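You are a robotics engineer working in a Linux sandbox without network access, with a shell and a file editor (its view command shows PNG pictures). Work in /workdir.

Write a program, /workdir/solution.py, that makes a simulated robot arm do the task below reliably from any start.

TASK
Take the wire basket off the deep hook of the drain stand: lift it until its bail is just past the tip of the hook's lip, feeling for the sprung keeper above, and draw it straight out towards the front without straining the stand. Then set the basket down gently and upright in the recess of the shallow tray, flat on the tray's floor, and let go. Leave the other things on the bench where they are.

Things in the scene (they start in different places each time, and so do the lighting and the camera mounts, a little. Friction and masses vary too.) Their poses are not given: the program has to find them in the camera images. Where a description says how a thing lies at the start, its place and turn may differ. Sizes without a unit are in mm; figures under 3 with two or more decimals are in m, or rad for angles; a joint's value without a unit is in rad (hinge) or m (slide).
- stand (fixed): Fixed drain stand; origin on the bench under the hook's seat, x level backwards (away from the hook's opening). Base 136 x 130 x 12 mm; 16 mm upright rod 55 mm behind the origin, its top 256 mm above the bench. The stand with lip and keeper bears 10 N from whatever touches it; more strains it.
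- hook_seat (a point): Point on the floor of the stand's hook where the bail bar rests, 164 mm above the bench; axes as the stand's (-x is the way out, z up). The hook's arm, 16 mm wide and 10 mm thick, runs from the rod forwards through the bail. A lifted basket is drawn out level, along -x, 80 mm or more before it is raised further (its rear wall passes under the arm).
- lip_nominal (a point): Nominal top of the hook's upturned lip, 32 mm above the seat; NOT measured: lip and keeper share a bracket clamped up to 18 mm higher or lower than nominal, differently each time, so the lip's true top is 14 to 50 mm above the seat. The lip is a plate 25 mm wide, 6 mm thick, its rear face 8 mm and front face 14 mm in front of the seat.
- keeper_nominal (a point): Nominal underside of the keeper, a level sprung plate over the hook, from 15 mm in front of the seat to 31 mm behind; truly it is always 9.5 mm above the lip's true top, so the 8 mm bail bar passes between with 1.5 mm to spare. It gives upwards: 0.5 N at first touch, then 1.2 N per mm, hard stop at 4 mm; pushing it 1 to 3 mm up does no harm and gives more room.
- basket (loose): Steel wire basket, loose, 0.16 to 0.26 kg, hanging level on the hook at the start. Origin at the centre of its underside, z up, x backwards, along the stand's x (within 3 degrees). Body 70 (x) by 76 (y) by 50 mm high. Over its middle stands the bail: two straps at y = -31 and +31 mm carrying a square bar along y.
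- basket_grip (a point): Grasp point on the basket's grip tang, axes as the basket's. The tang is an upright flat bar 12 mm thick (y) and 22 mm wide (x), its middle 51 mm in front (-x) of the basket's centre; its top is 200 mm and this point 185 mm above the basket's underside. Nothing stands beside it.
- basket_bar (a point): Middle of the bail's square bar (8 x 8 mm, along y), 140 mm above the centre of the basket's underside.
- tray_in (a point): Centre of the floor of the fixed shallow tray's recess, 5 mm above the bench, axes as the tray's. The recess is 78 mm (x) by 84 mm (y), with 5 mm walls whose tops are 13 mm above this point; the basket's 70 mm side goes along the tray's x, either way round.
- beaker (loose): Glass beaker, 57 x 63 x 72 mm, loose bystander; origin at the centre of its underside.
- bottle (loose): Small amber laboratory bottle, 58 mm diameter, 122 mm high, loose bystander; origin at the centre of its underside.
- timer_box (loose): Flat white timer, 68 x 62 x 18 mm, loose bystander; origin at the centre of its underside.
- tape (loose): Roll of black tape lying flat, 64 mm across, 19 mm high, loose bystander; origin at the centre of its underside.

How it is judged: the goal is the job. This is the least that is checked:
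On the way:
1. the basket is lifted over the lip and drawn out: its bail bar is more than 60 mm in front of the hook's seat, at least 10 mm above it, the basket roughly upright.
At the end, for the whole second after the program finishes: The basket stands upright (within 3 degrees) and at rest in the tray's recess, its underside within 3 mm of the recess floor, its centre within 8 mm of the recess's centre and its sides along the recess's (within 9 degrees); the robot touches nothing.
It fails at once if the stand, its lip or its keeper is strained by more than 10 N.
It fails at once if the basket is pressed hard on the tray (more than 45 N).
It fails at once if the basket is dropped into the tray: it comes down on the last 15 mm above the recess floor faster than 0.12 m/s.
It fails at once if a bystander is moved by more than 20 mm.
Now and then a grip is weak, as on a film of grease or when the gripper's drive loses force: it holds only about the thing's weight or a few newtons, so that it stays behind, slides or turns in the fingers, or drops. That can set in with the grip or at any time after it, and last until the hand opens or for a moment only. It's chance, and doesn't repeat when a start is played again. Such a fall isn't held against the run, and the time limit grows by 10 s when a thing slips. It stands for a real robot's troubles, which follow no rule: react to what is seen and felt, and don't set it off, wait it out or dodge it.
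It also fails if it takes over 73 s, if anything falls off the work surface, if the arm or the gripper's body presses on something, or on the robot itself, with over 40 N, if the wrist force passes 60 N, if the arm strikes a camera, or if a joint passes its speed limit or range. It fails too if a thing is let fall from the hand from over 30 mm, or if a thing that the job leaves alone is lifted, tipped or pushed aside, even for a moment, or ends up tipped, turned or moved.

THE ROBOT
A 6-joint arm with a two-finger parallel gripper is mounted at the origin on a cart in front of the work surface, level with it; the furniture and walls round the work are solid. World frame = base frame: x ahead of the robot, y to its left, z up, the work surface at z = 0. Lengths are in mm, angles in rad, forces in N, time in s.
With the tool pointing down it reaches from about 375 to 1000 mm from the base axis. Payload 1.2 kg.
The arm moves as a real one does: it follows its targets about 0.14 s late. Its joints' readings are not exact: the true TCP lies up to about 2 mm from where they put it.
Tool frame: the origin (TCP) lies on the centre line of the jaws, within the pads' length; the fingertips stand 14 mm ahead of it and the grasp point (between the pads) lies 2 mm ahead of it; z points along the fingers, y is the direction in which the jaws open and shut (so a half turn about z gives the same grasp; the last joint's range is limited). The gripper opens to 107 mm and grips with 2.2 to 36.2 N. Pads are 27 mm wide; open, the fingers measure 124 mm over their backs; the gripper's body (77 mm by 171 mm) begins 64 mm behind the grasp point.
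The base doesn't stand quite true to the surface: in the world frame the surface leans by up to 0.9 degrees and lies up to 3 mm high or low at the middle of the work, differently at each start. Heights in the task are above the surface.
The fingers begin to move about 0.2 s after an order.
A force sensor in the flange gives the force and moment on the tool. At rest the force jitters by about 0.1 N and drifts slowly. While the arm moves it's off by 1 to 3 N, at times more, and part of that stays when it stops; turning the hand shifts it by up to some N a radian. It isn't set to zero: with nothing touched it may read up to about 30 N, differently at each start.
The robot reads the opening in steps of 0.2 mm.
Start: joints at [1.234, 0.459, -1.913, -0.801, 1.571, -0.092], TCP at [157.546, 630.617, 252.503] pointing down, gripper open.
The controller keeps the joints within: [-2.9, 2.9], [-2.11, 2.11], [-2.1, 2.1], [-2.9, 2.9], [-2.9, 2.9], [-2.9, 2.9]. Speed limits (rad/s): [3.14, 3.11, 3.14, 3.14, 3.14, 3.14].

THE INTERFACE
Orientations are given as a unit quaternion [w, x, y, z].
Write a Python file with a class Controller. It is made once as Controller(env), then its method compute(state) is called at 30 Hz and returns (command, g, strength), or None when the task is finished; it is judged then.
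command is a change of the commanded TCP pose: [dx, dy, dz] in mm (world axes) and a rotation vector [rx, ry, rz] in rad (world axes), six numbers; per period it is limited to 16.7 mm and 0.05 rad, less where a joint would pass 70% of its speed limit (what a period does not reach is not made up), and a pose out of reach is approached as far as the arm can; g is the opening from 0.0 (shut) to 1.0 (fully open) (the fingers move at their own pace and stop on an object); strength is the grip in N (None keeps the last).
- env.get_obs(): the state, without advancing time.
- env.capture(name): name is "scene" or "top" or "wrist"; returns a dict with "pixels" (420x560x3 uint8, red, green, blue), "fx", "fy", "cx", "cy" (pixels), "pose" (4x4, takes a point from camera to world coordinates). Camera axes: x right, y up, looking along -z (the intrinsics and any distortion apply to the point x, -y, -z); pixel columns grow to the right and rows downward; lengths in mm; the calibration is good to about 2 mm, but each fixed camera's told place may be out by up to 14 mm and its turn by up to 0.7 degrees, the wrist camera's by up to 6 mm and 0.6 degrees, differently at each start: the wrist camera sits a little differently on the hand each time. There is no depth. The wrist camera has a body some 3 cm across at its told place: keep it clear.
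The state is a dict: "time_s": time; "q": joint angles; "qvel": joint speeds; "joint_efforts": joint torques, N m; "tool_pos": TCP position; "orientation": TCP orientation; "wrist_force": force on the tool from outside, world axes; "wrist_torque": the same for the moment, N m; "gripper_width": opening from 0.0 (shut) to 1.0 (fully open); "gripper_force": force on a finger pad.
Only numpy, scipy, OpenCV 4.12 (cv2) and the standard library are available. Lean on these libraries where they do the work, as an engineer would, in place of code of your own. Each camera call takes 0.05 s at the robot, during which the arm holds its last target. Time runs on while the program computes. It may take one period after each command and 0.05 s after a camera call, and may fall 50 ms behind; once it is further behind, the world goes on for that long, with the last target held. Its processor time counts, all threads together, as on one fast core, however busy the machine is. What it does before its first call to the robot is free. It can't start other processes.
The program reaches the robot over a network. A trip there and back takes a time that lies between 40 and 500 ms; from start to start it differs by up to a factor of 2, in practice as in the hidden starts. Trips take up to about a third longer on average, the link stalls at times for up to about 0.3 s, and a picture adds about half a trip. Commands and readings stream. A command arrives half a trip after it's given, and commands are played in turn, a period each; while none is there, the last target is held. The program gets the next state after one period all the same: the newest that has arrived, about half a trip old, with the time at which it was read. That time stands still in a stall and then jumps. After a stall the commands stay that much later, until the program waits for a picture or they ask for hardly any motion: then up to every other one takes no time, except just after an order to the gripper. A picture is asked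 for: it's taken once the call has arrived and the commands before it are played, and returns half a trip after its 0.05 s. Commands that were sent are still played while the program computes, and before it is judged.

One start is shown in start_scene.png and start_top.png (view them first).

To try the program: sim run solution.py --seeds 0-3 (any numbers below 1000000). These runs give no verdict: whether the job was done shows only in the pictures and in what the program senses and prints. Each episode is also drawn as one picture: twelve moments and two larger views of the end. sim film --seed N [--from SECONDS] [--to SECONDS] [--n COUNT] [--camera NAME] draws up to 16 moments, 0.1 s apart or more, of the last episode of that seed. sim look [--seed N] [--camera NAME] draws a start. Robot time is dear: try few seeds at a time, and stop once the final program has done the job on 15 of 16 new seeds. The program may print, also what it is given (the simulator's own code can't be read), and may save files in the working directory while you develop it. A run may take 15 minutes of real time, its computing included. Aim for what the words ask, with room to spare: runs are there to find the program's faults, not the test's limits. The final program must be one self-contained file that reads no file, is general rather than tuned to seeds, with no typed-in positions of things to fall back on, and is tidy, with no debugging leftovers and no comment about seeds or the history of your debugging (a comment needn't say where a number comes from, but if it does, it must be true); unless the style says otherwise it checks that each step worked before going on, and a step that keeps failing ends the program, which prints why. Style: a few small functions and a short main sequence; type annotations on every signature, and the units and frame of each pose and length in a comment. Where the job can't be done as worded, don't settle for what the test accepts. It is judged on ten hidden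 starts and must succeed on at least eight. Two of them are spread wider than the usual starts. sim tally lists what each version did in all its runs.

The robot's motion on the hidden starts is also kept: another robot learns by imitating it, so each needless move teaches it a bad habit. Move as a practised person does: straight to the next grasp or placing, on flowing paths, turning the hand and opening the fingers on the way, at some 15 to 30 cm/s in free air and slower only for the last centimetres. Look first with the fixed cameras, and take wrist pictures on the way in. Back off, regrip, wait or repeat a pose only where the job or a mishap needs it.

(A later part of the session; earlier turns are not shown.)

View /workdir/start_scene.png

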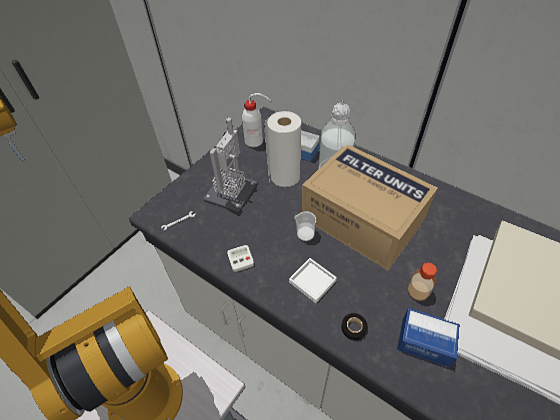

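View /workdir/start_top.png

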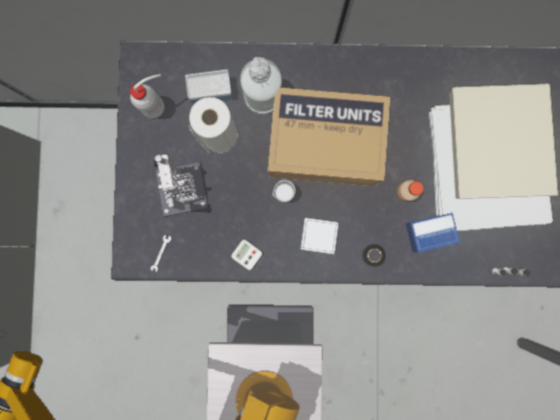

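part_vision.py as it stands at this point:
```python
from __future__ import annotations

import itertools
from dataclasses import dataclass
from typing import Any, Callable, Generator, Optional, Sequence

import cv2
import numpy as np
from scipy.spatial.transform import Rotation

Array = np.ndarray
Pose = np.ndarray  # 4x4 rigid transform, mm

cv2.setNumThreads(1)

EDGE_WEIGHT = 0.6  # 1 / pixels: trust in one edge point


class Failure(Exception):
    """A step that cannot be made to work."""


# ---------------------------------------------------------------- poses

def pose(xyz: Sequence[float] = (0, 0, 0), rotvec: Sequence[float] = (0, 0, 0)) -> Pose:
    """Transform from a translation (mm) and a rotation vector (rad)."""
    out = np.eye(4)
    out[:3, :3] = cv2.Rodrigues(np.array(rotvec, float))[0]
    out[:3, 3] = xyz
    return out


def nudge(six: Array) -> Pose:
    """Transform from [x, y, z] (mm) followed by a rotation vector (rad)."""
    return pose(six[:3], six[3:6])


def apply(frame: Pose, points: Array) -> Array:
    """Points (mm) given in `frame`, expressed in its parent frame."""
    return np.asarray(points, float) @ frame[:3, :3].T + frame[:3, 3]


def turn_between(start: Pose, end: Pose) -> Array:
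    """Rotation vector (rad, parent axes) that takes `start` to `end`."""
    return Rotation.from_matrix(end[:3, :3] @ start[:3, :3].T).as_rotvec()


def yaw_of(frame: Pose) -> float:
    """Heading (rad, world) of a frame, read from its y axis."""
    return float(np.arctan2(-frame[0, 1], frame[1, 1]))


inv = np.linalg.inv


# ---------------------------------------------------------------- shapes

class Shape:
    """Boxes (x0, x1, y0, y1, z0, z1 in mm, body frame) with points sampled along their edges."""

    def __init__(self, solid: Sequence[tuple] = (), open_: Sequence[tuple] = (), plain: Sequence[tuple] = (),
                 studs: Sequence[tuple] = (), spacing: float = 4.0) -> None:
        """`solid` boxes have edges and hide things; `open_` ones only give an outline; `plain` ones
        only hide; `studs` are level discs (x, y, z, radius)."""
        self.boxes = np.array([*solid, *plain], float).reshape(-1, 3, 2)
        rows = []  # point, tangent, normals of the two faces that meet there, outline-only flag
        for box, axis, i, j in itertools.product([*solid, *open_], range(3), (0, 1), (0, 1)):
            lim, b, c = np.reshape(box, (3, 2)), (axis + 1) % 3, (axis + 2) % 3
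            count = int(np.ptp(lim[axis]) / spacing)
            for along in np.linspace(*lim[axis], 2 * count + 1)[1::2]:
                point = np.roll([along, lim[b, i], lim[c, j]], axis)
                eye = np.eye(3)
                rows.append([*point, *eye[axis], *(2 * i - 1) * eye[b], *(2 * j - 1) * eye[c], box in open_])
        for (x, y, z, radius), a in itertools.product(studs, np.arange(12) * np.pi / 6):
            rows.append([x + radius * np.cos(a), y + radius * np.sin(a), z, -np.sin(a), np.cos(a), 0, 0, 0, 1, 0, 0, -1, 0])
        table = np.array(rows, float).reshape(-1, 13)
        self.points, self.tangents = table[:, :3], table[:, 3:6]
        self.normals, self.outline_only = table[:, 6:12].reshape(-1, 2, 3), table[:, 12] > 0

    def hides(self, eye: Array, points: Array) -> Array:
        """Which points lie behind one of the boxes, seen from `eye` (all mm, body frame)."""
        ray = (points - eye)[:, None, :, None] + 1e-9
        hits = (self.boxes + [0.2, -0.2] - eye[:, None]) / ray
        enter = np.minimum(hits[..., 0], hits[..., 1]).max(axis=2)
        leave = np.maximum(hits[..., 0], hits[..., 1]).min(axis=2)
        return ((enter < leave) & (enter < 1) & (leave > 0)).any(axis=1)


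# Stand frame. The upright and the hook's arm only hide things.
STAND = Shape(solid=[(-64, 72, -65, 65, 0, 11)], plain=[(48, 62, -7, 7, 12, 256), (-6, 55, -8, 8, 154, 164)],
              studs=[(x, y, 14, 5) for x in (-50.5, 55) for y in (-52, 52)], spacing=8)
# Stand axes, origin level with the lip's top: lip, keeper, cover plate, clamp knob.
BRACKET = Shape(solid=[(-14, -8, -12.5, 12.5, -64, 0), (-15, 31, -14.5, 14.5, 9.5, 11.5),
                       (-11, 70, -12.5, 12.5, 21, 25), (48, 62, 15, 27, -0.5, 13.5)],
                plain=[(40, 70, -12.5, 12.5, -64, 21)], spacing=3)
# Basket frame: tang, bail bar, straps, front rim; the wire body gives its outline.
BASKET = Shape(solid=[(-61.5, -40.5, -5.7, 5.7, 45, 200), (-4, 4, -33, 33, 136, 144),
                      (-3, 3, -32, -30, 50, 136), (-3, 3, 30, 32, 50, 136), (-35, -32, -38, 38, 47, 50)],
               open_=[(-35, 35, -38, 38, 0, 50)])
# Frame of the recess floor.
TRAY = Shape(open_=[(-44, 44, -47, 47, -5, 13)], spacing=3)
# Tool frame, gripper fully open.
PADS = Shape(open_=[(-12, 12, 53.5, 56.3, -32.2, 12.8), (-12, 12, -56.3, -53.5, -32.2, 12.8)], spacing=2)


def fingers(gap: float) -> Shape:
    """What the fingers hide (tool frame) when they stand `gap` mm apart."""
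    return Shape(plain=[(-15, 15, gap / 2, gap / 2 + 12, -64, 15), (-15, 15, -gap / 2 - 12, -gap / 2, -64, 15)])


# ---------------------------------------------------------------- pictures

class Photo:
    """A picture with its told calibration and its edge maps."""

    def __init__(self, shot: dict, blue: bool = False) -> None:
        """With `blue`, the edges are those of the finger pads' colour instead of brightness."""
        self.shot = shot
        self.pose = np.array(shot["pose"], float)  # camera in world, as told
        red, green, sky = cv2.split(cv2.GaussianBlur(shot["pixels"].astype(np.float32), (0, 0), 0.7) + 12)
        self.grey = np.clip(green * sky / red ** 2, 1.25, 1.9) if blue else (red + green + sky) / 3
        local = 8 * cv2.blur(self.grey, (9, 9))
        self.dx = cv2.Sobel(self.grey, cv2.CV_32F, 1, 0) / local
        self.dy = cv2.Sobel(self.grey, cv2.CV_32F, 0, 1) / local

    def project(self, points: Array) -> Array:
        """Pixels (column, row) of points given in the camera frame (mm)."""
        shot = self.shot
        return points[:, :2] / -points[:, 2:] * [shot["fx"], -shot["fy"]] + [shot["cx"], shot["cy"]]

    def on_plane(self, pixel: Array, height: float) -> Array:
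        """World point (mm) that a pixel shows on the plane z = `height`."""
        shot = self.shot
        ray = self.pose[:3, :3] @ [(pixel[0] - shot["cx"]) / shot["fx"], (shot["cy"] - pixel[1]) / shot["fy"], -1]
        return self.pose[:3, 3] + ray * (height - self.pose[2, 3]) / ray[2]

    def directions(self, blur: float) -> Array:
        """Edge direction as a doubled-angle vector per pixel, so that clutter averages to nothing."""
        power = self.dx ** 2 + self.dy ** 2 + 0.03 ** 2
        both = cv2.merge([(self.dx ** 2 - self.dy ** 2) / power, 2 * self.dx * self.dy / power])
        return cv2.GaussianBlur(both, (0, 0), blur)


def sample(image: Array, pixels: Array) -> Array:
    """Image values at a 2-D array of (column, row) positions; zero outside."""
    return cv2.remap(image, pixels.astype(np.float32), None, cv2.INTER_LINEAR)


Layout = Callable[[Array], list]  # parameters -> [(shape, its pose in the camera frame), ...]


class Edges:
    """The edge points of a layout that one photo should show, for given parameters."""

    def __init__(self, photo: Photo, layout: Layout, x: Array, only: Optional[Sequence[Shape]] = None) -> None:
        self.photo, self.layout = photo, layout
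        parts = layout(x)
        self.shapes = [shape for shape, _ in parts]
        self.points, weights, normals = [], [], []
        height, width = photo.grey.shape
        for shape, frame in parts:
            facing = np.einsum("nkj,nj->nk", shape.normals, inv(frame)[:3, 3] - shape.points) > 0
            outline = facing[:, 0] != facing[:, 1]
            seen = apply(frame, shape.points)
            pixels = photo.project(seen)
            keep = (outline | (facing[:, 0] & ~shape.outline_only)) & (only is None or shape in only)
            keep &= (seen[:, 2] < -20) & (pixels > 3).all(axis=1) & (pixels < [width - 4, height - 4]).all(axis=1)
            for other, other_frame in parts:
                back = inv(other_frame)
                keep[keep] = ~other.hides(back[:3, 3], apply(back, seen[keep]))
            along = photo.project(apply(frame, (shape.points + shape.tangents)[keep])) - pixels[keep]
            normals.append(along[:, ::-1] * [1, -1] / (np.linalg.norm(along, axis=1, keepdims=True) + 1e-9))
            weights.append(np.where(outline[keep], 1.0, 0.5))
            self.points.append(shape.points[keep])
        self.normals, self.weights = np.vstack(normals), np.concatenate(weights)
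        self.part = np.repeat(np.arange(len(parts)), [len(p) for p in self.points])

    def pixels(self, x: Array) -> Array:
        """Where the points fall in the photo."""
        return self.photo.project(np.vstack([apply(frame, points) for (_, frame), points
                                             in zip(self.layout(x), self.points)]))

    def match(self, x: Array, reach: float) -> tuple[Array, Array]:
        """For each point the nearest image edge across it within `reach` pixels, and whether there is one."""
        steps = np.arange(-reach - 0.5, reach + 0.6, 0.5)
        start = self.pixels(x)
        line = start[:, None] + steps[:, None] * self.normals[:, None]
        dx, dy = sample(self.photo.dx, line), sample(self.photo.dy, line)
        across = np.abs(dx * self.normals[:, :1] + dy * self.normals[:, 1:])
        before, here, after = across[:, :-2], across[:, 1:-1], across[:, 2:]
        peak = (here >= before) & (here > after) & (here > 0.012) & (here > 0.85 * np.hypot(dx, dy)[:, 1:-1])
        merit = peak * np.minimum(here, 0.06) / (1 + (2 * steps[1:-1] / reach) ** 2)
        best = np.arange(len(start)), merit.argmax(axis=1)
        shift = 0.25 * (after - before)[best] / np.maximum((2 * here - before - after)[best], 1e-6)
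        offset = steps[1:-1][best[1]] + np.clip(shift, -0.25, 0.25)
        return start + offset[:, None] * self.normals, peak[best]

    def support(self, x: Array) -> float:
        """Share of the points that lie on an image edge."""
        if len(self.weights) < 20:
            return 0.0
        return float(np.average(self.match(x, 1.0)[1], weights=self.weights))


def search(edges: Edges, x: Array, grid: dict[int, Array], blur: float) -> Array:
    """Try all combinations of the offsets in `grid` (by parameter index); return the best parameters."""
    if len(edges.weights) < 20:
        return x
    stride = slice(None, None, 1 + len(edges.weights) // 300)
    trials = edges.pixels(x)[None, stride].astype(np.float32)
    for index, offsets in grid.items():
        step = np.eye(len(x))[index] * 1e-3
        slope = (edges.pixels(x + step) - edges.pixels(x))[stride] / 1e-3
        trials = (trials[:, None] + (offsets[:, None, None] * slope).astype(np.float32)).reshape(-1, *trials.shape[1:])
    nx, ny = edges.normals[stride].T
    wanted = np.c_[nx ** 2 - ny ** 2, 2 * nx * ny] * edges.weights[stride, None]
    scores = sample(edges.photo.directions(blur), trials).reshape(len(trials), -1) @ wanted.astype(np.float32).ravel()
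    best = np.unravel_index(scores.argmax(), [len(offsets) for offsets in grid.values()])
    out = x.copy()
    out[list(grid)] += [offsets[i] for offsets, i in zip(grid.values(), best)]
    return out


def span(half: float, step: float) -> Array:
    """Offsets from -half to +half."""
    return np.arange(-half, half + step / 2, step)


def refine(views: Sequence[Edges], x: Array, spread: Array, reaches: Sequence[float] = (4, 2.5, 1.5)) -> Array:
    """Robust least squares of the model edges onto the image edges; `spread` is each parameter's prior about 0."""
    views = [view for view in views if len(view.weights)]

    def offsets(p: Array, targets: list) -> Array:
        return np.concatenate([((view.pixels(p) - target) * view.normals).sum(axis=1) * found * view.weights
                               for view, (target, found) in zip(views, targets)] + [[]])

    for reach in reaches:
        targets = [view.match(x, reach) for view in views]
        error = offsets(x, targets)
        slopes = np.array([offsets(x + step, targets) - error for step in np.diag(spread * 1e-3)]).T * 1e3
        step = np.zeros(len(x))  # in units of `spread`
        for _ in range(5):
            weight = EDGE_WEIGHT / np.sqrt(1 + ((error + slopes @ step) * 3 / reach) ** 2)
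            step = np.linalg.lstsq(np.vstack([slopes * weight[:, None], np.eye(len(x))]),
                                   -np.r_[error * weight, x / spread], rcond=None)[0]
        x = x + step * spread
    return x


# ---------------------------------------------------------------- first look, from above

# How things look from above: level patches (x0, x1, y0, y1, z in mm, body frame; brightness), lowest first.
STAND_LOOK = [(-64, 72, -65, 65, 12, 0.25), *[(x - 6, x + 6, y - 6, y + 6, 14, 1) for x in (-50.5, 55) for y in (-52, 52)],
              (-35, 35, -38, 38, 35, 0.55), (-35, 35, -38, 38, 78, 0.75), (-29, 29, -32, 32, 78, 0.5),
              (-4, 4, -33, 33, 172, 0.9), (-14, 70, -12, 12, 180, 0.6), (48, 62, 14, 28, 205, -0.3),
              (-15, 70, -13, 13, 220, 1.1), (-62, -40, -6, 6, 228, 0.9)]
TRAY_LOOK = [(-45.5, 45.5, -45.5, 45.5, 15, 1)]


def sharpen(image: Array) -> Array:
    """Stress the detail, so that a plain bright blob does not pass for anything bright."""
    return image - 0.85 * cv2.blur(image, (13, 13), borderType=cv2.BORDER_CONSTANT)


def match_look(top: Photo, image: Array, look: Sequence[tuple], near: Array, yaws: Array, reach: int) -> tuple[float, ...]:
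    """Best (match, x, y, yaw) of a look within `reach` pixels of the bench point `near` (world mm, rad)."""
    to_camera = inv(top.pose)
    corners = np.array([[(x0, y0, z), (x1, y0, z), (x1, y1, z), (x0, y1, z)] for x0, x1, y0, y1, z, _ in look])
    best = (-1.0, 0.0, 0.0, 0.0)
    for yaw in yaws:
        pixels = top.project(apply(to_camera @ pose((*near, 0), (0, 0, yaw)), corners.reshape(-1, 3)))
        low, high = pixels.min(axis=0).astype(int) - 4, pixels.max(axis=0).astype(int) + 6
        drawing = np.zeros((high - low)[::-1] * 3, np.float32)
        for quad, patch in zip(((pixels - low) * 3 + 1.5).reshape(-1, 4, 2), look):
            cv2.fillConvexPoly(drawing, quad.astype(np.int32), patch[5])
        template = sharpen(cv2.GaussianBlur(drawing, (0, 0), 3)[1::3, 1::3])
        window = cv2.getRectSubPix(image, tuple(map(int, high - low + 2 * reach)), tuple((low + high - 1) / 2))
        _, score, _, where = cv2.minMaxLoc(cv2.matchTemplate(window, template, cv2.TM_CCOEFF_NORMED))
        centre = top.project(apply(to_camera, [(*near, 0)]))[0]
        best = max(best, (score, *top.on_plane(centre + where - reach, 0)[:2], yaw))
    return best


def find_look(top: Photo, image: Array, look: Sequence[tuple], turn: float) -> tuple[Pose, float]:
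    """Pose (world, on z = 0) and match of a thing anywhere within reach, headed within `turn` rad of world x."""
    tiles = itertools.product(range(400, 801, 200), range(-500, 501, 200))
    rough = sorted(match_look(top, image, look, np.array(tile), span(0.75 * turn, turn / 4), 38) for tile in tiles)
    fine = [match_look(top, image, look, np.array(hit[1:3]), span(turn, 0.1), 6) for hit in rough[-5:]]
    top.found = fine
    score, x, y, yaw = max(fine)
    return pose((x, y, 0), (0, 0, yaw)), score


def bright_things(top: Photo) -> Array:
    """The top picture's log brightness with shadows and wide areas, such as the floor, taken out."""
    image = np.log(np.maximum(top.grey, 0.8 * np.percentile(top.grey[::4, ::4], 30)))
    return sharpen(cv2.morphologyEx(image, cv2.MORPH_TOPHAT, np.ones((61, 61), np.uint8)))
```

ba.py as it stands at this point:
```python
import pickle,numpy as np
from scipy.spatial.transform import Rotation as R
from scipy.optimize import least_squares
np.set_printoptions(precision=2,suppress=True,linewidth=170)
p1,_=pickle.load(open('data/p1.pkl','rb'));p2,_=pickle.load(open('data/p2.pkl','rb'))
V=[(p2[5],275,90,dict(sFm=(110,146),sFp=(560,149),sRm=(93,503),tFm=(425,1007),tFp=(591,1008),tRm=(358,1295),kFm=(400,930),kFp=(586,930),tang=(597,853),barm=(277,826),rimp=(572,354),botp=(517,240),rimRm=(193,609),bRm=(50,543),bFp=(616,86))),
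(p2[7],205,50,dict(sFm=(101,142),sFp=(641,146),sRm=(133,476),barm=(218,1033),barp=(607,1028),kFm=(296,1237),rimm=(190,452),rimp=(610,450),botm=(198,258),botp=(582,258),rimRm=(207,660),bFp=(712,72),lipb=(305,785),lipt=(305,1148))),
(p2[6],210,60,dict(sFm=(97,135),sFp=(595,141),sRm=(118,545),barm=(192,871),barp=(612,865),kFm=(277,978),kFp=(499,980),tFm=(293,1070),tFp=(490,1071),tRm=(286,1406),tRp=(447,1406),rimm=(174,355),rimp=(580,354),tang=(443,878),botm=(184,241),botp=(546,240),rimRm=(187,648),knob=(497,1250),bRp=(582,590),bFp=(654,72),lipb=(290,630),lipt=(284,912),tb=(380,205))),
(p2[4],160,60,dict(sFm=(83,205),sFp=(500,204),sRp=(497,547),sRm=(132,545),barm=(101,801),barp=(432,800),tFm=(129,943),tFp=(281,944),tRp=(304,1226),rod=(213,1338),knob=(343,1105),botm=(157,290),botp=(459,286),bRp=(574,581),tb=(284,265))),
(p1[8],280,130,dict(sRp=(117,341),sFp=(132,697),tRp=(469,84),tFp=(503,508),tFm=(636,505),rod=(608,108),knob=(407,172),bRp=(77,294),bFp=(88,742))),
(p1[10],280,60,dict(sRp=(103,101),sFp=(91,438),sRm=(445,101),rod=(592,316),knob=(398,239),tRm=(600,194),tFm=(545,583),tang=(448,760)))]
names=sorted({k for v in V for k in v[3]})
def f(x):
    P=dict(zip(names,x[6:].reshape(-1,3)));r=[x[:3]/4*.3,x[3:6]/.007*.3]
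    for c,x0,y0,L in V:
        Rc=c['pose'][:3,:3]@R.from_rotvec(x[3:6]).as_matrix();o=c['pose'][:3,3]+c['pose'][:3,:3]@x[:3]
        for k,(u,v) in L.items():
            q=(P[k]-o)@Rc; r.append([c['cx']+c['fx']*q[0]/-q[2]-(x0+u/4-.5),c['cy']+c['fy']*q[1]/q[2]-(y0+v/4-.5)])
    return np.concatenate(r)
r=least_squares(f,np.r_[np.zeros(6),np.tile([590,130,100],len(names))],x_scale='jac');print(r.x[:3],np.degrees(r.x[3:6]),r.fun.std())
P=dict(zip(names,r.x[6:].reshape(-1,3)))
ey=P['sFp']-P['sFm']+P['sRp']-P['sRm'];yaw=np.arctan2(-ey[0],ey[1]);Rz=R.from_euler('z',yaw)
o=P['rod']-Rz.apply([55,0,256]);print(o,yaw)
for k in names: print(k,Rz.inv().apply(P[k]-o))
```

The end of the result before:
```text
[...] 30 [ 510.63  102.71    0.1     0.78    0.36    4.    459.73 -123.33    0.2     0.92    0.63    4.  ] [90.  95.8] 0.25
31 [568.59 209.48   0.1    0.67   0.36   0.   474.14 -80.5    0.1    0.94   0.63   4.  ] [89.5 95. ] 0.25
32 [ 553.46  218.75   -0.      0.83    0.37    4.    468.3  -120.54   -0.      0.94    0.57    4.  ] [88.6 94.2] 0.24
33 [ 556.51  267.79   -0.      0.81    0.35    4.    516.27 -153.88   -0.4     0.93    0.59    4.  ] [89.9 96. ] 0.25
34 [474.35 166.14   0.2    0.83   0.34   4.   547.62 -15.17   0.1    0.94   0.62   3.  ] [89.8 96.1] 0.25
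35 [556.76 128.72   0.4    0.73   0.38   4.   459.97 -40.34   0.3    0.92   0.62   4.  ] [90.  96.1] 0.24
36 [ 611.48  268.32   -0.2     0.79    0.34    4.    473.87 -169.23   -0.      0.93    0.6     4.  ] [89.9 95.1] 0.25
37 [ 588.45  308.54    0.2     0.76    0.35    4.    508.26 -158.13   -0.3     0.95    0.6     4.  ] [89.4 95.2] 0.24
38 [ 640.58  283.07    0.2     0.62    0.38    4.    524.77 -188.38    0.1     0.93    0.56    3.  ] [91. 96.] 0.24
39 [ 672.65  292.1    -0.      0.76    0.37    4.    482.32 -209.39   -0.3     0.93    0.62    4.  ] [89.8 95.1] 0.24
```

```bash
cd /workdir; sed -i '/top.found = fine/d' part_vision.py; cat > part_see.py <<'E'


def survey(top: Photo) -> tuple[Pose, Pose]:
    """Rough poses (world) of the stand and of the tray's recess, x axes away from the robot."""
    image = bright_things(top)
    stand, stand_match = find_look(top, image, STAND_LOOK, 0.8)
    tray, tray_match = find_look(top, image, TRAY_LOOK, 0.8)
    if stand_match < 0.42 or tray_match < 0.68:
        raise Failure(f"stand or tray not found from above (match {stand_match:.2f}, {tray_match:.2f})")
    tray = tray @ pose((0, 0, TRAY_FLOOR))

    def layout(x: Array) -> list:  # x, y, yaw, stretch along x, stretch along y
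        return [(TRAY, inv(top.pose) @ tray @ pose((x[0], x[1], 0), (0, 0, x[2])) @ np.diag([1 + x[3], 1 + x[4], 1, 1]))]

    x = refine([Edges(top, layout, np.zeros(5))], np.zeros(5), np.array([10, 10, 0.2, 0.1, 0.1]), (3, 3, 2))
    tray = tray @ pose((x[0], x[1], 0), (0, 0, x[2]))
    if 88 * (1 + x[3]) > 94 * (1 + x[4]):  # the short side is the tray's x
        tray = tray @ pose(rotvec=(0, 0, np.copysign(np.pi / 2, np.arctan2(tray[1, 3], tray[0, 3]) - yaw_of(tray))))
    return stand, tray


# ---------------------------------------------------------------- close looks, from the wrist

@dataclass
class Hook:
    """The stand with the basket on it."""
    stand: Pose  # world
    basket: Pose  # world
    lip: float  # mm, top of the lip above the seat


class WristCamera:
    """The wrist camera; its true place on the hand is worked out from the finger pads and the things it sees."""

    SPREAD = np.array([3, 3, 3, 0.005, 0.005, 0.005])  # mm, rad: how far the told mount may be out

    def __init__(self, env: Any, hand: Pose) -> None:
        """`hand` is the TCP pose (world) of the arm at rest, gripper open."""
        self.env = env
        photo = Photo(env.capture("wrist"), blue=True)
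        self.mount = inv(hand) @ photo.pose  # camera in the tool frame, as told
        self.pads = Edges(photo, lambda x: [(PADS, inv(self.mount @ nudge(x)))], np.zeros(6))
        x = search(self.pads, np.zeros(6), {0: span(8, 1), 1: span(8, 1), 2: span(6, 2)}, 2)
        self.error = refine([self.pads], x, self.SPREAD, (6, 4, 3))  # true camera in the told camera's frame

    def see_hook(self, guess: Pose, doubt: float) -> Optional[Hook]:
        """Fit stand, basket and lip to a new picture; `guess` is the stand (world), good to `doubt` mm."""
        photo = Photo(self.env.capture("wrist"))
        hand = photo.pose @ inv(self.mount)

        def unpack(x: Array) -> Hook:  # mount (6), stand (6), basket on the seat (x, y, pitch, yaw), lip
            stand = guess @ nudge(x[6:12])
            basket = stand @ pose((x[12], x[13], SEAT + 4), (0, x[14], x[15])) @ pose((0, 0, -BAR))
            return Hook(stand, basket, 32 + x[16])

        def layout(x: Array) -> list:
            view, hook = inv(photo.pose @ nudge(x)), unpack(x)
            return [(STAND, view @ hook.stand), (BASKET, view @ hook.basket),
                    (BRACKET, view @ hook.stand @ pose((0, 0, SEAT + hook.lip))), (OPEN_FINGERS, view @ hand)]

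        x = np.r_[self.error, np.zeros(11)]
        for reach, step, blur in (doubt, 3, 2.5), (6, 1.5, 1.3):
            x = search(Edges(photo, layout, x, [STAND, BASKET]), x,
                       {6: span(reach, step), 7: span(reach, step), 8: span(2 * step, 2 * step), 11: span(step / 30, step / 60)}, blur)
        x = search(Edges(photo, layout, x, [STAND]), x, {6: span(4, 1), 7: span(12, 1), 11: span(0.06, 0.015)}, 1.2)
        x = search(Edges(photo, layout, x, [BASKET]), x, {12: span(4, 1), 13: span(14, 1), 15: span(0.06, 0.02)}, 1.2)
        spread = np.r_[self.SPREAD, 30, 30, 4, 0.008, 0.008, 0.2, 1.5, 8, 0.01, 0.03, 20]
        x = refine([self.pads, Edges(photo, layout, x, [STAND, BASKET])], x, spread, (4, 2.5))
        x = search(Edges(photo, layout, x, [BRACKET]), x, {16: span(20, 0.5)}, 0.9)
        x = refine([self.pads, Edges(photo, layout, x)], x, spread, (2.5, 1.5))
        self.dbg = (photo, layout, x, [Edges(photo, layout, x, [s]).support(x) for s in (STAND, BASKET, BRACKET)])
        if Edges(photo, layout, x, [BASKET]).support(x) < 0.4:
            return None
        self.error = x[:6]
        return unpack(x)
E
sed -i 's/^EDGE_WEIGHT/SEAT = 164.0  # mm, hook seat above the bench\nBAR = 140.0  # mm, middle of the bail bar above the basket'"'"'s underside\nTRAY_FLOOR = 5.0  # mm above the bench\nEDGE_WEIGHT/' part_vision.py
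python3 - <<'E'
s=open('/workdir/part_vision.py').read()
s=s.replace("# ---------------------------------------------------------------- pictures","OPEN_FINGERS, SHUT_FINGERS = fingers(107), fingers(12)\n\n\n# ---------------------------------------------------------------- pictures")
open('/workdir/part_vision.py','w').write(s)
E
cat > dbg.py <<'E'
import cv2,numpy as np
def overlay(M,photo,layout,x,s=3,box=None):
    im=cv2.resize((255*(photo.shot['pixels'][...,::-1]/255.)**.75).astype('uint8'),None,fx=s,fy=s,interpolation=cv2.INTER_CUBIC)
    e=M.Edges(photo,layout,x); px=e.pixels(x); f=e.match(x,1.)[1]
    for u,k in zip(px,f): cv2.circle(im,tuple(((u+.5)*s).astype(int)),1,(0,255,0) if k else (0,0,255),-1)
    c=int(np.clip(px[:,0].mean(),100,460)); return im[:,(c-100)*s:(c+100)*s]
def load():
    import types,sys
    M=types.ModuleType('M'); sys.modules['M']=M; exec(open('part_vision.py').read()+open('part_see.py').read(),M.__dict__); return M
E
cat > t_hook.py <<'E'
from dbg import *
import pickle,time
from scipy.spatial.transform import Rotation as R
np.set_printoptions(suppress=True,linewidth=170,precision=2)
M=load(); p,l=pickle.load(open('data/p2.pkl','rb'))
class Env:
    def capture(s,n): return s.c
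env=Env(); env.c=p[2]; H=np.eye(4);H[:3,:3]=R.from_quat(p[2]['st']['orientation'],scalar_first=True).as_matrix();H[:3,3]=p[2]['st']['tool_pos']
st,tr=M.survey(M.Photo(p[0])); print(st[:3,3],tr[:3,3],M.yaw_of(tr))
rng=np.random.default_rng(0);ims=[]
for i in (3,4,5,6,7):
  for k in range(4):
    env.c=p[2]; W=M.WristCamera(env,H); env.c=p[i]; t=time.process_time()
    h=W.see_hook(st@M.pose((*(rng.uniform(-12,12,2)*(k>0)),0),(0,0,rng.uniform(-.06,.06)*(k>0))),30); t=time.process_time()-t
    x=W.dbg[2]; print(i,h and (M.apply(h.basket,[-51,0,185]),h.stand[:3,3],round(M.yaw_of(h.basket),3),round(h.lip,1)),x[:3],x[3:6]*57,x[9:11]*57,x[12:14],np.array(W.dbg[3]),round(t,2))
  ims.append(overlay(M,*W.dbg[:3]))
cv2.imwrite('a.png',np.hstack(ims[1:4]))
E
python3 t_hook.py
```

View /workdir/a.png

```text
[579.88 134.56   0.  ] [ 527.69 -186.48    5.  ] 0.17640907550834314
3 (array([524.01, 143.7 , 214.77]), array([573.04, 130.46,   1.78]), -0.164, np.float64(34.7)) [-3.69  3.15 -1.39] [ 0.08 -0.09 -0.22] [ 0.07 -0.02] [0.45 5.32] [0.72 0.68 0.73] 0.38
3 (array([524.02, 143.68, 214.7 ]), array([573.05, 130.45,   1.71]), -0.164, np.float64(34.8)) [-3.69  3.14 -1.39] [ 0.09 -0.09 -0.22] [ 0.07 -0.02] [0.44 5.33] [0.72 0.68 0.73] 0.29
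3 (array([524.09, 143.68, 214.53]), array([573.16, 130.36,   1.55]), -0.166, np.float64(34.9)) [-3.7   3.15 -1.39] [ 0.08 -0.09 -0.22] [ 0.04 -0.03] [0.43 5.18] [0.71 0.69 0.72] 0.27
3 (array([524.19, 143.67, 214.44]), array([573.23, 130.34,   1.47]), -0.166, np.float64(35.0)) [-3.7   3.17 -1.39] [ 0.08 -0.09 -0.22] [ 0.05 -0.02] [0.43 5.24] [0.71 0.69 0.73] 0.27
4 (array([523.36, 143.92, 215.22]), array([572.83, 130.61,   2.27]), -0.166, np.float64(34.2)) [-3.68  3.07 -1.36] [ 0.11 -0.08 -0.21] [ 0.09 -0.1 ] [0.27 5.3 ] [0.76 0.69 0.71] 0.3
4 (array([523.31, 143.94, 215.21]), array([572.76, 130.65,   2.26]), -0.165, np.float64(34.3)) [-3.69  3.06 -1.36] [ 0.11 -0.09 -0.21] [ 0.09 -0.1 ] [0.28 5.31] [0.75 0.69 0.71] 0.29
4 (array([523.34, 143.93, 215.27]), array([572.76, 130.63,   2.32]), -0.165, np.float64(34.3)) [-3.68  3.08 -1.36] [ 0.11 -0.08 -0.21] [ 0.09 -0.08] [0.27 5.31] [0.76 0.69 0.71] 0.27
4 (array([523.29, 143.94, 215.25]), array([572.74, 130.66,   2.31]), -0.166, np.float64(34.3)) [-3.69  3.06 -1.36] [ 0.12 -0.08 -0.21] [ 0.09 -0.09] [0.29 5.28] [0.76 0.69 0.71] 0.29
5 (array([523.94, 145.45, 213.69]), array([572.5 , 132.04,   0.77]), -0.158, np.float64(34.9)) [-3.75  3.19 -1.41] [ 0.07 -0.11 -0.23] [-0.17 -0.  ] [0.88 5.  ] [0.75 0.69 0.66] 0.26
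5 (array([525.19, 145.58, 212.71]), array([573.55, 132.79,  -0.28]), -0.163, np.float64(34.9)) [-3.73  3.32 -1.44] [ 0.02 -0.1  -0.22] [-0.08  0.13] [0.75 4.47] [0.86 0.7  0.64] 0.27
5 (array([525.14, 145.56, 212.76]), array([573.51, 132.78,  -0.22]), -0.163, np.float64(34.9)) [-3.72  3.31 -1.44] [ 0.02 -0.1  -0.23] [-0.09  0.13] [0.75 4.47] [0.85 0.7  0.64] 0.26
5 (array([525.16, 145.57, 212.75]), array([573.51, 132.8 ,  -0.24]), -0.163, np.float64(34.9)) [-3.72  3.31 -1.44] [ 0.02 -0.1  -0.22] [-0.08  0.13] [0.78 4.48] [0.85 0.69 0.64] 0.27
6 (array([523.44, 144.46, 214.98]), array([572.22, 131.29,   2.02]), -0.165, np.float64(35.3)) [-3.67  3.16 -1.39] [ 0.08 -0.08 -0.21] [ 0.09 -0.01] [0.74 5.36] [0.75 0.67 0.62] 0.29
6 (array([523.43, 144.47, 214.97]), array([572.2 , 131.3 ,   2.01]), -0.166, np.float64(35.4)) [-3.67  3.15 -1.38] [ 0.08 -0.08 -0.22] [ 0.09 -0.02] [0.78 5.31] [0.75 0.67 0.62] 0.29
6 (array([523.55, 144.46, 214.9 ]), array([572.3 , 131.26,   1.93]), -0.166, np.float64(35.3)) [-3.67  3.18 -1.39] [ 0.07 -0.08 -0.21] [0.1  0.01] [0.7  5.34] [0.74 0.67 0.61] 0.28
6 (array([523.44, 144.46, 214.98]), array([572.27, 131.29,   2.02]), -0.165, np.float64(35.3)) [-3.67  3.17 -1.39] [ 0.08 -0.08 -0.21] [ 0.1  -0.01] [0.7  5.35] [0.73 0.67 0.62] 0.27
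7 (array([526.94, 144.53, 216.35]), array([572.9 , 130.98,   2.95]), -0.175, np.float64(34.9)) [-3.72  3.34 -1.44] [ 0.01 -0.1  -0.23] [-0.09  0.27] [2.19 5.04] [0.76 0.77 0.64] 0.32
7 (array([526.97, 144.54, 216.42]), array([572.89, 130.99,   2.99]), -0.175, np.float64(34.8)) [-3.72  3.35 -1.44] [ 0.01 -0.1  -0.23] [-0.11  0.27] [2.18 5.02] [0.77 0.77 0.63] 0.29
7 (array([526.92, 144.54, 216.19]), array([572.99, 130.95,   2.84]), -0.175, np.float64(34.9)) [-3.71  3.33 -1.44] [ 0.02 -0.1  -0.23] [-0.09  0.24] [2.18 5.05] [0.76 0.77 0.64] 0.27
7 (array([526.88, 144.54, 216.23]), array([572.97, 130.93,   2.88]), -0.174, np.float64(35.0)) [-3.71  3.33 -1.44] [ 0.02 -0.1  -0.23] [-0.1   0.24] [2.18 5.09] [0.77 0.76 0.63] 0.3
```

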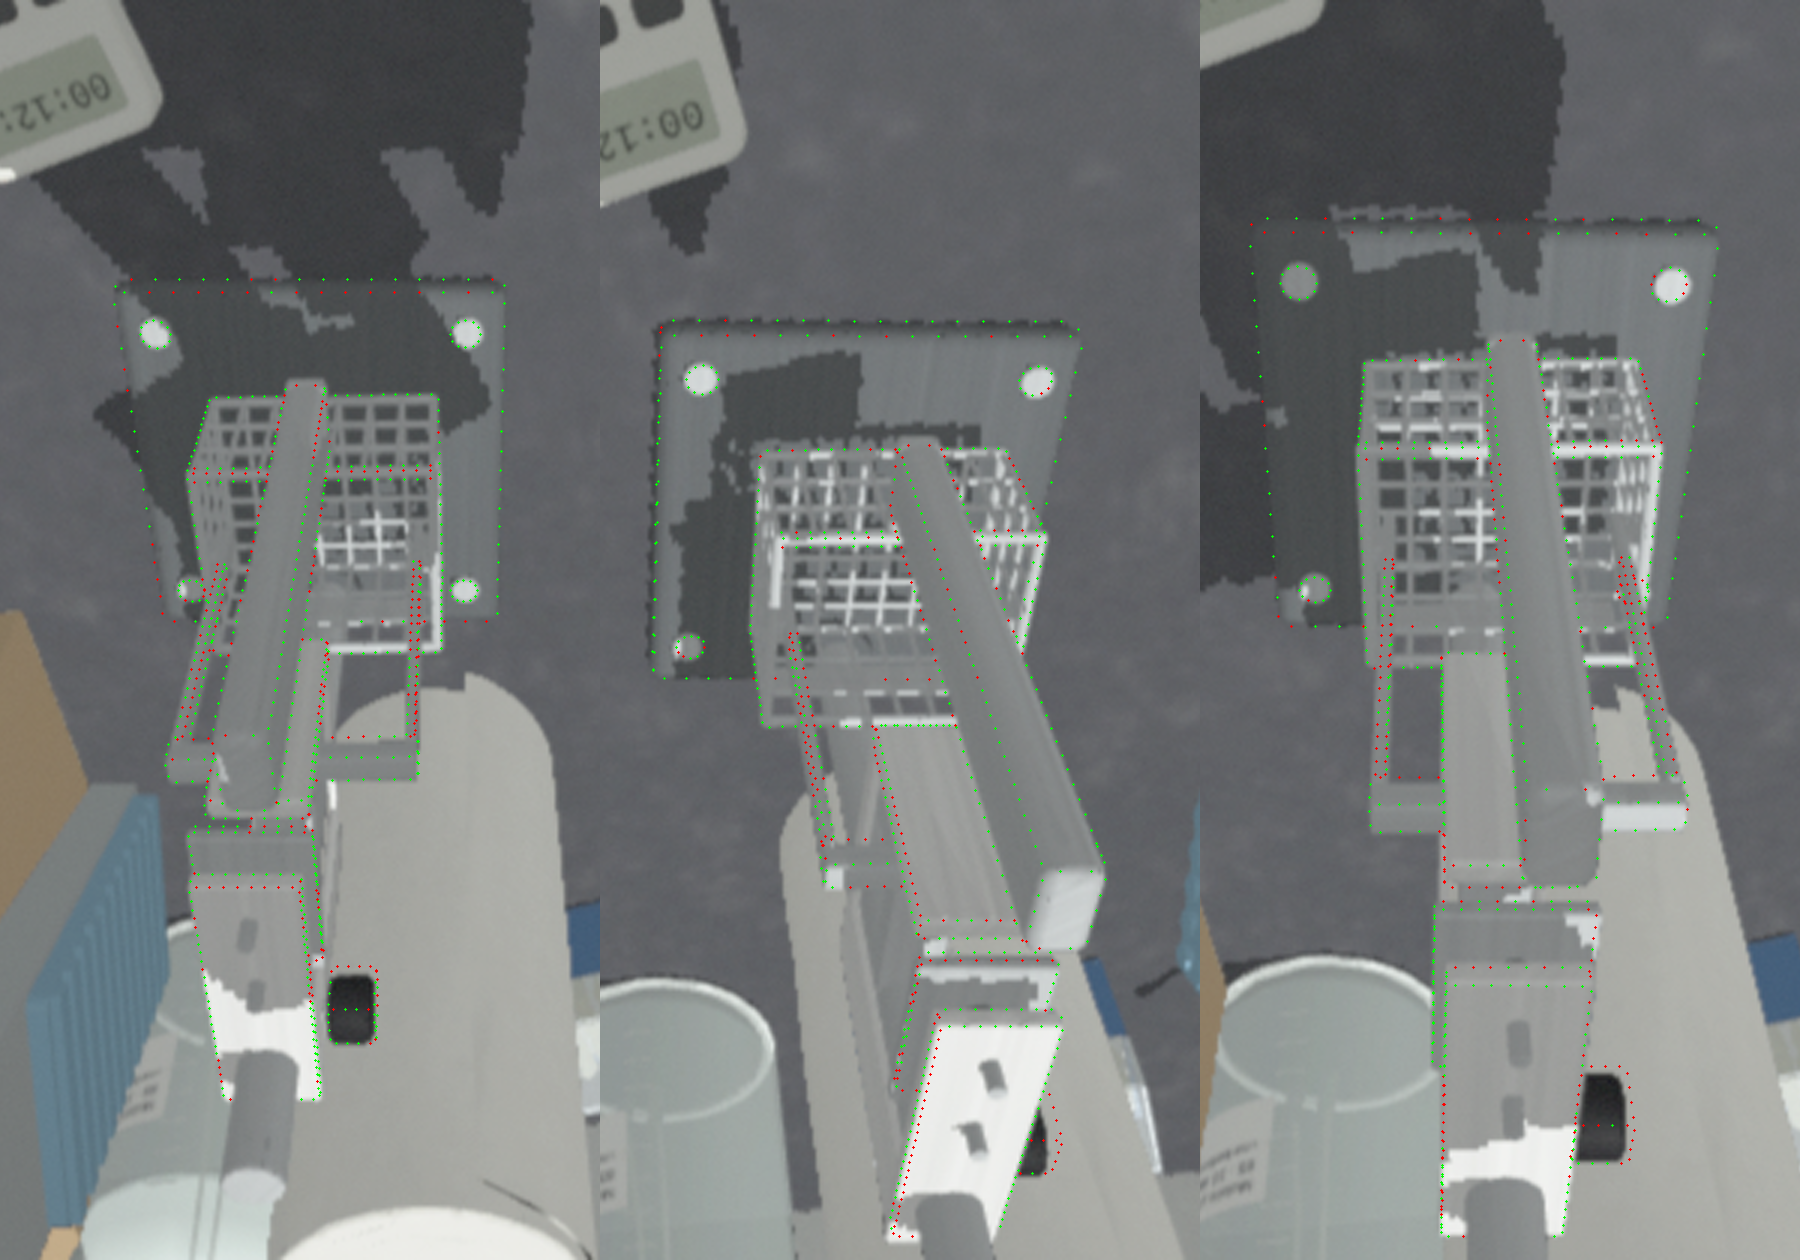

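```bash
cd /workdir; python3 - <<'E'
s=open('/workdir/part_vision.py').read()
s=s.replace("(-3, 3, -32, -30, 50, 136), (-3, 3, 30, 32, 50, 136)","(-3, 3, -32.7, -29.3, 50, 136), (-3, 3, 29.3, 32.7, 50, 136)").replace("5.7, 45, 200","5.7, 44, 200").replace("(48, 62, 15, 27, -0.5, 13.5)","(49, 61, 14, 25.5, 1, 13)")
open('/workdir/part_vision.py','w').write(s)
E
cat >> part_see.py <<'E'

    def see_load(self, held: Pose, tray: Pose) -> tuple[Optional[Pose], Optional[Pose]]:
        """From a new picture, the basket (tool frame) and the tray (world), given guesses; None if not seen."""
        photo = Photo(self.env.capture("wrist"))
        hand = photo.pose @ inv(self.mount)

        def unpack(x: Array) -> tuple[Pose, Pose]:  # mount (6), basket about the grip (6), tray (6)
            return held @ pose(GRIP) @ pose(rotvec=x[9:12]) @ pose(x[6:9] - GRIP), tray @ nudge(x[12:])

        def layout(x: Array) -> list:
            view, (basket, recess) = inv(photo.pose @ nudge(x)), unpack(x)
            return [(BASKET, view @ hand @ basket), (TRAY, view @ recess), (SHUT_FINGERS, view @ hand)]

        x = np.r_[self.error, np.zeros(12)]
        x = search(Edges(photo, layout, x, [BASKET]), x, {6: span(6, 2), 8: span(12, 3) - 9, 10: span(0.25, 0.0125) + 0.2}, 1.5)
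        x = search(Edges(photo, layout, x, [BASKET]), x, {6: span(4, 1), 7: span(2, 1), 8: span(6, 1.5), 10: span(0.03, 0.005)}, 1.0)
        x = search(Edges(photo, layout, x, [TRAY]), x, {12: span(24, 1.5), 13: span(24, 1.5), 17: span(0.04, 0.04)}, 1.5)
        spread = np.r_[self.SPREAD, 4, 0.5, 8, 0.004, 0.2, 0.01, 20, 20, 3, 0.006, 0.006, 0.1]
        for reaches in (4, 2.5), (2, 1.5):
            x = refine([self.pads, Edges(photo, layout, x)], x, spread, reaches)
        seen = [Edges(photo, layout, x, [shape]).support(x) for shape in (BASKET, TRAY)]
        self.dbg = (photo, layout, x, seen)
        basket, recess = unpack(x)
        return basket if seen[0] > 0.45 else None, recess if seen[1] > 0.5 else None
E
sed -i 's/^EDGE_WEIGHT/GRIP = np.array([-50.0, 0.0, 177.0])  # mm, basket frame: where the TCP holds the tang\nEDGE_WEIGHT/' part_vision.py
cat > part_arm.py <<'E'


# ---------------------------------------------------------------- the arm

PERIOD = 1 / 30  # s
SHOULDER, UPPER_ARM, FOREARM, SIDE_STEP, WRIST_LINK, TOOL = 263.6, 518.4, 379.15, 59.96, 153.8, 203.8  # mm
FLANGE = Rotation.from_matrix([[0, 0, 1], [0, -1, 0], [1, 0, 0]])  # tool axes in the last joint's frame

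Command = tuple[Array, float, float]
Steps = Generator[Command, None, Any]


def joints_for(hand: Pose) -> Array:
    """Joint angles (rad) for a TCP pose (world) with the wrist turned over, that is joint 5 negative."""
    wrist = hand[:3, 3] - TOOL * hand[:3, 2]
    reach = np.hypot(*wrist[:2])
    q1 = np.arctan2(wrist[1], wrist[0]) - np.arcsin(SIDE_STEP / reach)
    pitch, swing, roll = (Rotation.from_euler("z", -q1) * Rotation.from_matrix(hand[:3, :3]) * FLANGE.inv()).as_euler("YZX")
    pitch = (pitch + np.pi) % (2 * np.pi)
    out = np.sqrt(reach ** 2 - SIDE_STEP ** 2) - WRIST_LINK * np.sin(pitch)
    up = wrist[2] - WRIST_LINK * np.cos(pitch) - SHOULDER
    elbow = np.arccos(np.clip((out ** 2 + up ** 2 - UPPER_ARM ** 2 - FOREARM ** 2) / (2 * UPPER_ARM * FOREARM), -1, 1))
    q2 = np.arctan2(out, up) - np.arctan2(FOREARM * np.sin(elbow), UPPER_ARM + FOREARM * np.cos(elbow))
    return np.array([q1, q2, -elbow, pitch - q2 - elbow, -swing - np.pi / 2, roll % (2 * np.pi) - np.pi])


def joint_room(hand: Pose) -> float:
    """How far (rad) a TCP pose (world) keeps from the joint limits, the stretched elbow and the straight wrist."""
    q = joints_for(hand)
    return float(min(*([2.9, 2.11, 2.1, 2.9, 2.9, 2.9] - np.abs(q)), -q[2] - 0.2, -q[4] - 0.3))


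def bezier(points: Sequence[Array], s: float) -> Array:
    """Point at s (0 to 1) on the curve that the control points span."""
    points = np.array(points, float)
    while len(points) > 1:
        points = points[:-1] * (1 - s) + points[1:] * s
    return points[0]


class Arm:
    """Streams commands, one per period, and keeps the readings."""

    def __init__(self, state: dict) -> None:
        self.history = [state]
        self.target = self.hand()  # commanded TCP pose, world
        self.opening, self.strength = 1.0, 36.0

    @property
    def state(self) -> dict:
        return self.history[-1]

    def read(self, state: dict) -> None:
        if state["time_s"] > self.state["time_s"]:
            self.history.append(state)

    def hand(self) -> Pose:
        """TCP pose (world) as last read."""
        return pose(self.state["tool_pos"], Rotation.from_quat(self.state["orientation"], scalar_first=True).as_rotvec())

    def mean(self, key: str, count: int) -> Array:
        """Mean of the last readings."""
        return np.mean([state[key] for state in self.history[-count:]], axis=0)

    def order(self, goal: Pose) -> Command:
        change = np.r_[goal[:3, 3] - self.target[:3, 3], turn_between(self.target, goal)]
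        self.target = goal
        return change, self.opening, self.strength

    def hold(self, seconds: float) -> Steps:
        for _ in range(round(seconds / PERIOD)):
            yield self.order(self.target)

    def settle(self) -> Steps:
        """Wait for the arm to come to rest, and take its pose as the commanded one."""
        for _ in range(60):
            since = self.state["time_s"]
            yield self.order(self.target)
            if self.state["time_s"] > since and np.abs(self.state["qvel"]).max() < 0.015:
                break
        self.target = self.hand()

    def follow(self, path: Callable[[float], Pose], speed: float, first: float = 0, last: float = 0,
               stop: Callable[[], bool] = lambda: False) -> Steps:
        """Run along path(0..1) at `speed`, entering at `first` and leaving at `last` (mm/s); True if `stop` ended it."""
        knots = np.linspace(0, 1, 25)
        poses = np.array([path(s) for s in knots])
        turns = Rotation.from_matrix(poses[1:, :3, :3] @ poses[:-1, :3, :3].transpose(0, 2, 1)).magnitude()
        lengths = np.maximum(np.linalg.norm(np.diff(poses[:, :3, 3], axis=0), axis=1), turns * speed / TURN_RATE)
        marks, done, now = np.r_[0, np.cumsum(lengths)], 0.0, first
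        while done < marks[-1]:
            if stop():
                return True
            now = min(speed, now + ACCEL * PERIOD, np.sqrt(last ** 2 + 1.6 * ACCEL * (marks[-1] - done)))
            done += now * PERIOD
            yield self.order(path(np.interp(done, marks, knots)))
        return False

    def glide(self, goal: Pose, speed: float, via: Sequence[Array] = (), **options: Any) -> Steps:
        """Move to a TCP pose (world) on a curve bent towards the `via` points (world mm), turning on the way."""
        start = self.target
        turn = turn_between(start, goal)

        def path(s: float) -> Pose:
            out = pose(rotvec=turn * s * s * (3 - 2 * s)) @ start
            out[:3, 3] = bezier([start[:3, 3], *via, goal[:3, 3]], s)
            return out

        return self.follow(path, speed, **options)

    def turn_over(self, goal: Pose) -> Steps:
        """Swing to a TCP pose (world) while joint 5 passes through zero.

        As the arm starts, its elbow limit keeps a downward tool some 590 mm from the base axis at the
        tang's height; with the wrist turned over it reaches both the stand and the tray."""
        start = self.target[:3, 3]
        middle = np.r_[(start + goal[:3, 3])[:2] * 0.58, goal[2, 3] + 90]
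        first, last = (np.array([q[1] - q[2] + q[3], q[4], q[5]]) for q in (self.state["q"], joints_for(goal)))

        def path(s: float) -> Pose:
            point, (pitch, q5, q6) = bezier([start, middle, goal[:3, 3]], s), first + (last - first) * s
            q1 = np.arctan2(point[1], point[0]) - np.arcsin((SIDE_STEP - TOOL * np.cos(q5)) / np.hypot(*point[:2]))
            turn = Rotation.from_euler("z", q1) * Rotation.from_euler("YZX", [pitch, q5 - np.pi / 2, q6]) * FLANGE
            return pose(point, turn.as_rotvec())

        return self.follow(path, FAST)
E
sed -i 's/^EDGE_WEIGHT/FAST, ACCEL, TURN_RATE = 260.0, 600.0, 1.35  # mm\/s, mm\/s^2, rad\/s in free air\nEDGE_WEIGHT/' part_vision.py
cat > part_probe.py <<'E'
import pickle
class Rec:
    def __init__(s,env): s.env=env; s.pics=[]
    def capture(s,n): c=s.env.capture(n); s.pics.append(c); return c
    def get_obs(s): return s.env.get_obs()
class Controller:
    def __init__(s,env):
        s.env=Rec(env); s.arm=Arm(env.get_obs()); s.gen=s.main(); s.log=[]; s.tag=''
    def main(s):
        arm=s.arm
        stand,tray=survey(Photo(s.env.capture('top'))); cam=WristCamera(s.env,arm.hand())
        grip=pose(GRIP,(0,np.pi-.35,0))
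        yield from arm.turn_over(stand@pose((-55,25,28+85))@grip)
        hook=cam.see_hook(stand,30); print(hook.lip,cam.dbg[2].round(2),cam.dbg[3])
        tray=pose(hook.stand[:3,3]-stand[:3,3])@tray
        old=arm.target; yield from arm.settle(); print('sync',arm.target[:3,3]-old[:3,3],turn_between(old,arm.target))
        arm.opening=.45; g=hook.basket@grip; s.tag='in'
        yield from arm.glide(g,150,[apply(g,(0,0,-50))])
        arm.opening=0; s.tag='close'; yield from arm.hold(1.2)
        def at(x,z): return hook.stand@pose((x,0,z))@inv(hook.stand)@g
        s.tag='lift'; yield from arm.glide(at(2,hook.lip-3),50,last=5)
        s.tag='creep'; yield from arm.glide(at(2,hook.lip+4.2),4,first=4)
        s.tag='hold'; yield from arm.hold(.8)
        s.tag='draw0'; yield from arm.glide(at(-8,hook.lip+3.5),12,last=12)
        s.tag='draw'; yield from arm.glide(at(-85,hook.lip+3.5),120,first=12,last=120)
        hov=tray@pose((0,0,85))@grip
        s.tag='carry'; yield from arm.glide(hov,FAST,[at(-125,hook.lip+3.5)[:3,3],hov[:3,3]+[-20,60,15]],first=120)
        held,t2=cam.see_load(inv(grip),tray); print(cam.dbg[2].round(3),cam.dbg[3])
        if held is not None and t2 is not None:
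            def on(z): return t2@pose((0,0,z))@inv(held)
            s.tag='down'; yield from arm.glide(on(20),150,[on(45)[:3,3]],last=30)
            s.tag='down2'; yield from arm.glide(on(5),30,first=30,last=8)
            f0=arm.mean('wrist_force',5)[2]; print(on(0)[:3,3])
            s.tag='down3'; yield from arm.glide(on(-5),6,first=6,stop=lambda:arm.mean('wrist_force',2)[2]>f0+1.5)
            s.tag='rest';yield from arm.hold(.6)
            arm.opening=.45; s.tag='open'; yield from arm.hold(.7)
            s.tag='up';yield from arm.glide(arm.target@pose((0,0,-60)),150); s.env.capture('wrist')
        pickle.dump((s.env.pics,s.log),open(f"data/r_{s.env.pics[0]['pixels'].sum()}.pkl",'wb')); print(s.env.pics[0]['pixels'].sum())
    def compute(s,st):
        s.arm.read(st); c=next(s.gen,None); s.log.append((s.tag,st,s.arm.target)); return c
E
cat part_vision.py part_see.py part_arm.py part_probe.py > probe3.py; sim run probe3.py --seeds 0-1
cat > trace.py <<'E'
import pickle,sys,numpy as np
np.set_printoptions(suppress=True,linewidth=190,precision=2,floatmode='fixed',sign=' ')
p,l=pickle.load(open(sys.argv[1],'rb'))[:2]; tags=sys.argv[2].split(','); k=int(sys.argv[3]); f0=None
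for i,(tag,s,T) in enumerate(l):
    if tag in tags and i%k==0:
        if f0 is None: f0=s['wrist_force'];m0=s['wrist_torque']
        print(f"{tag:6s}{s['time_s']:6.2f}",s['tool_pos'],T[:3,3]-s['tool_pos'],s['wrist_force']-f0,(s['wrist_torque']-m0)*10,round(s['gripper_width']*107,1),round(s['gripper_force'],1))
E
```

```text
seed 0: ran (18.94 s, 0.31 s of it while the program computed)
  peaks (forces smoothed over 0.04 s; joint_speed as a share of its limit): {'wrist_N': 8.92, 'joint_speed': 0.49}
  printed:
    34.792284056430034 [-3.71  3.02 -1.35  0.   -0.   -0.   -7.24 -4.78  3.05  0.   -0.    0.02
      0.29  4.87 -0.    0.02  2.79] [0.6794871794871795, 0.7148648648648649, 0.7198177676537585]
    sync [-5.6496004   8.94931635  0.01575573] [-0.02061426 -0.00587335 -0.0472266 ]
    [-3.605e+00  3.307e+00 -1.396e+00  0.000e+00 -1.000e-03 -4.000e-03
      2.830e-01 -3.410e-01  5.400e-01  0.000e+00 -1.000e-03  3.000e-03
      5.434e+00  2.053e+00 -2.890e+00  0.000e+00  1.000e-03  1.200e-02] [0.7098360655737705, 0.9090909090909091]
    [ 475.33915593 -195.86074249  181.65951967]
    93947940
seed 1: ran (18.89 s, 0.32 s of it while the program computed)
  peaks (forces smoothed over 0.04 s; joint_speed as a share of its limit): {'wrist_N': 13.23, 'joint_speed': 0.47}
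  printed:
    34.86128964942593 [ 2.43e+00  2.29e+00 -8.60e-01  0.00e+00 -0.00e+00 -0.00e+00  1.66e+00
     -1.69e+01 -1.19e+00  0.00e+00  0.00e+00 -2.00e-02  1.80e-01 -9.30e-01
      0.00e+00 -1.00e-02  2.86e+00] [0.5540540540540541, 0.747599451303155, 0.8391959798994975]
    sync [-2.32310232  2.76497728  0.83521274] [-0.00634819 -0.00433101 -0.01595477]
    [ 2.307e+00  2.326e+00 -8.970e-01  1.000e-03 -1.000e-03 -4.000e-03
      6.400e-02  1.100e-01 -2.660e-01 -2.000e-03  6.000e-03  4.000e-03
      4.606e+00 -2.062e+00 -8.910e-01 -0.000e+00  1.000e-03  1.000e-02] [0.6628664495114006, 0.8770491803278688]
    [ 418.00438215 -198.05052099  180.22721683]
    96639832
seed 0 drawn, picture: /workdir/pics/film_12_0.png
seed 1 drawn, picture: /workdir/pics/film_12_1.png
2 run
```

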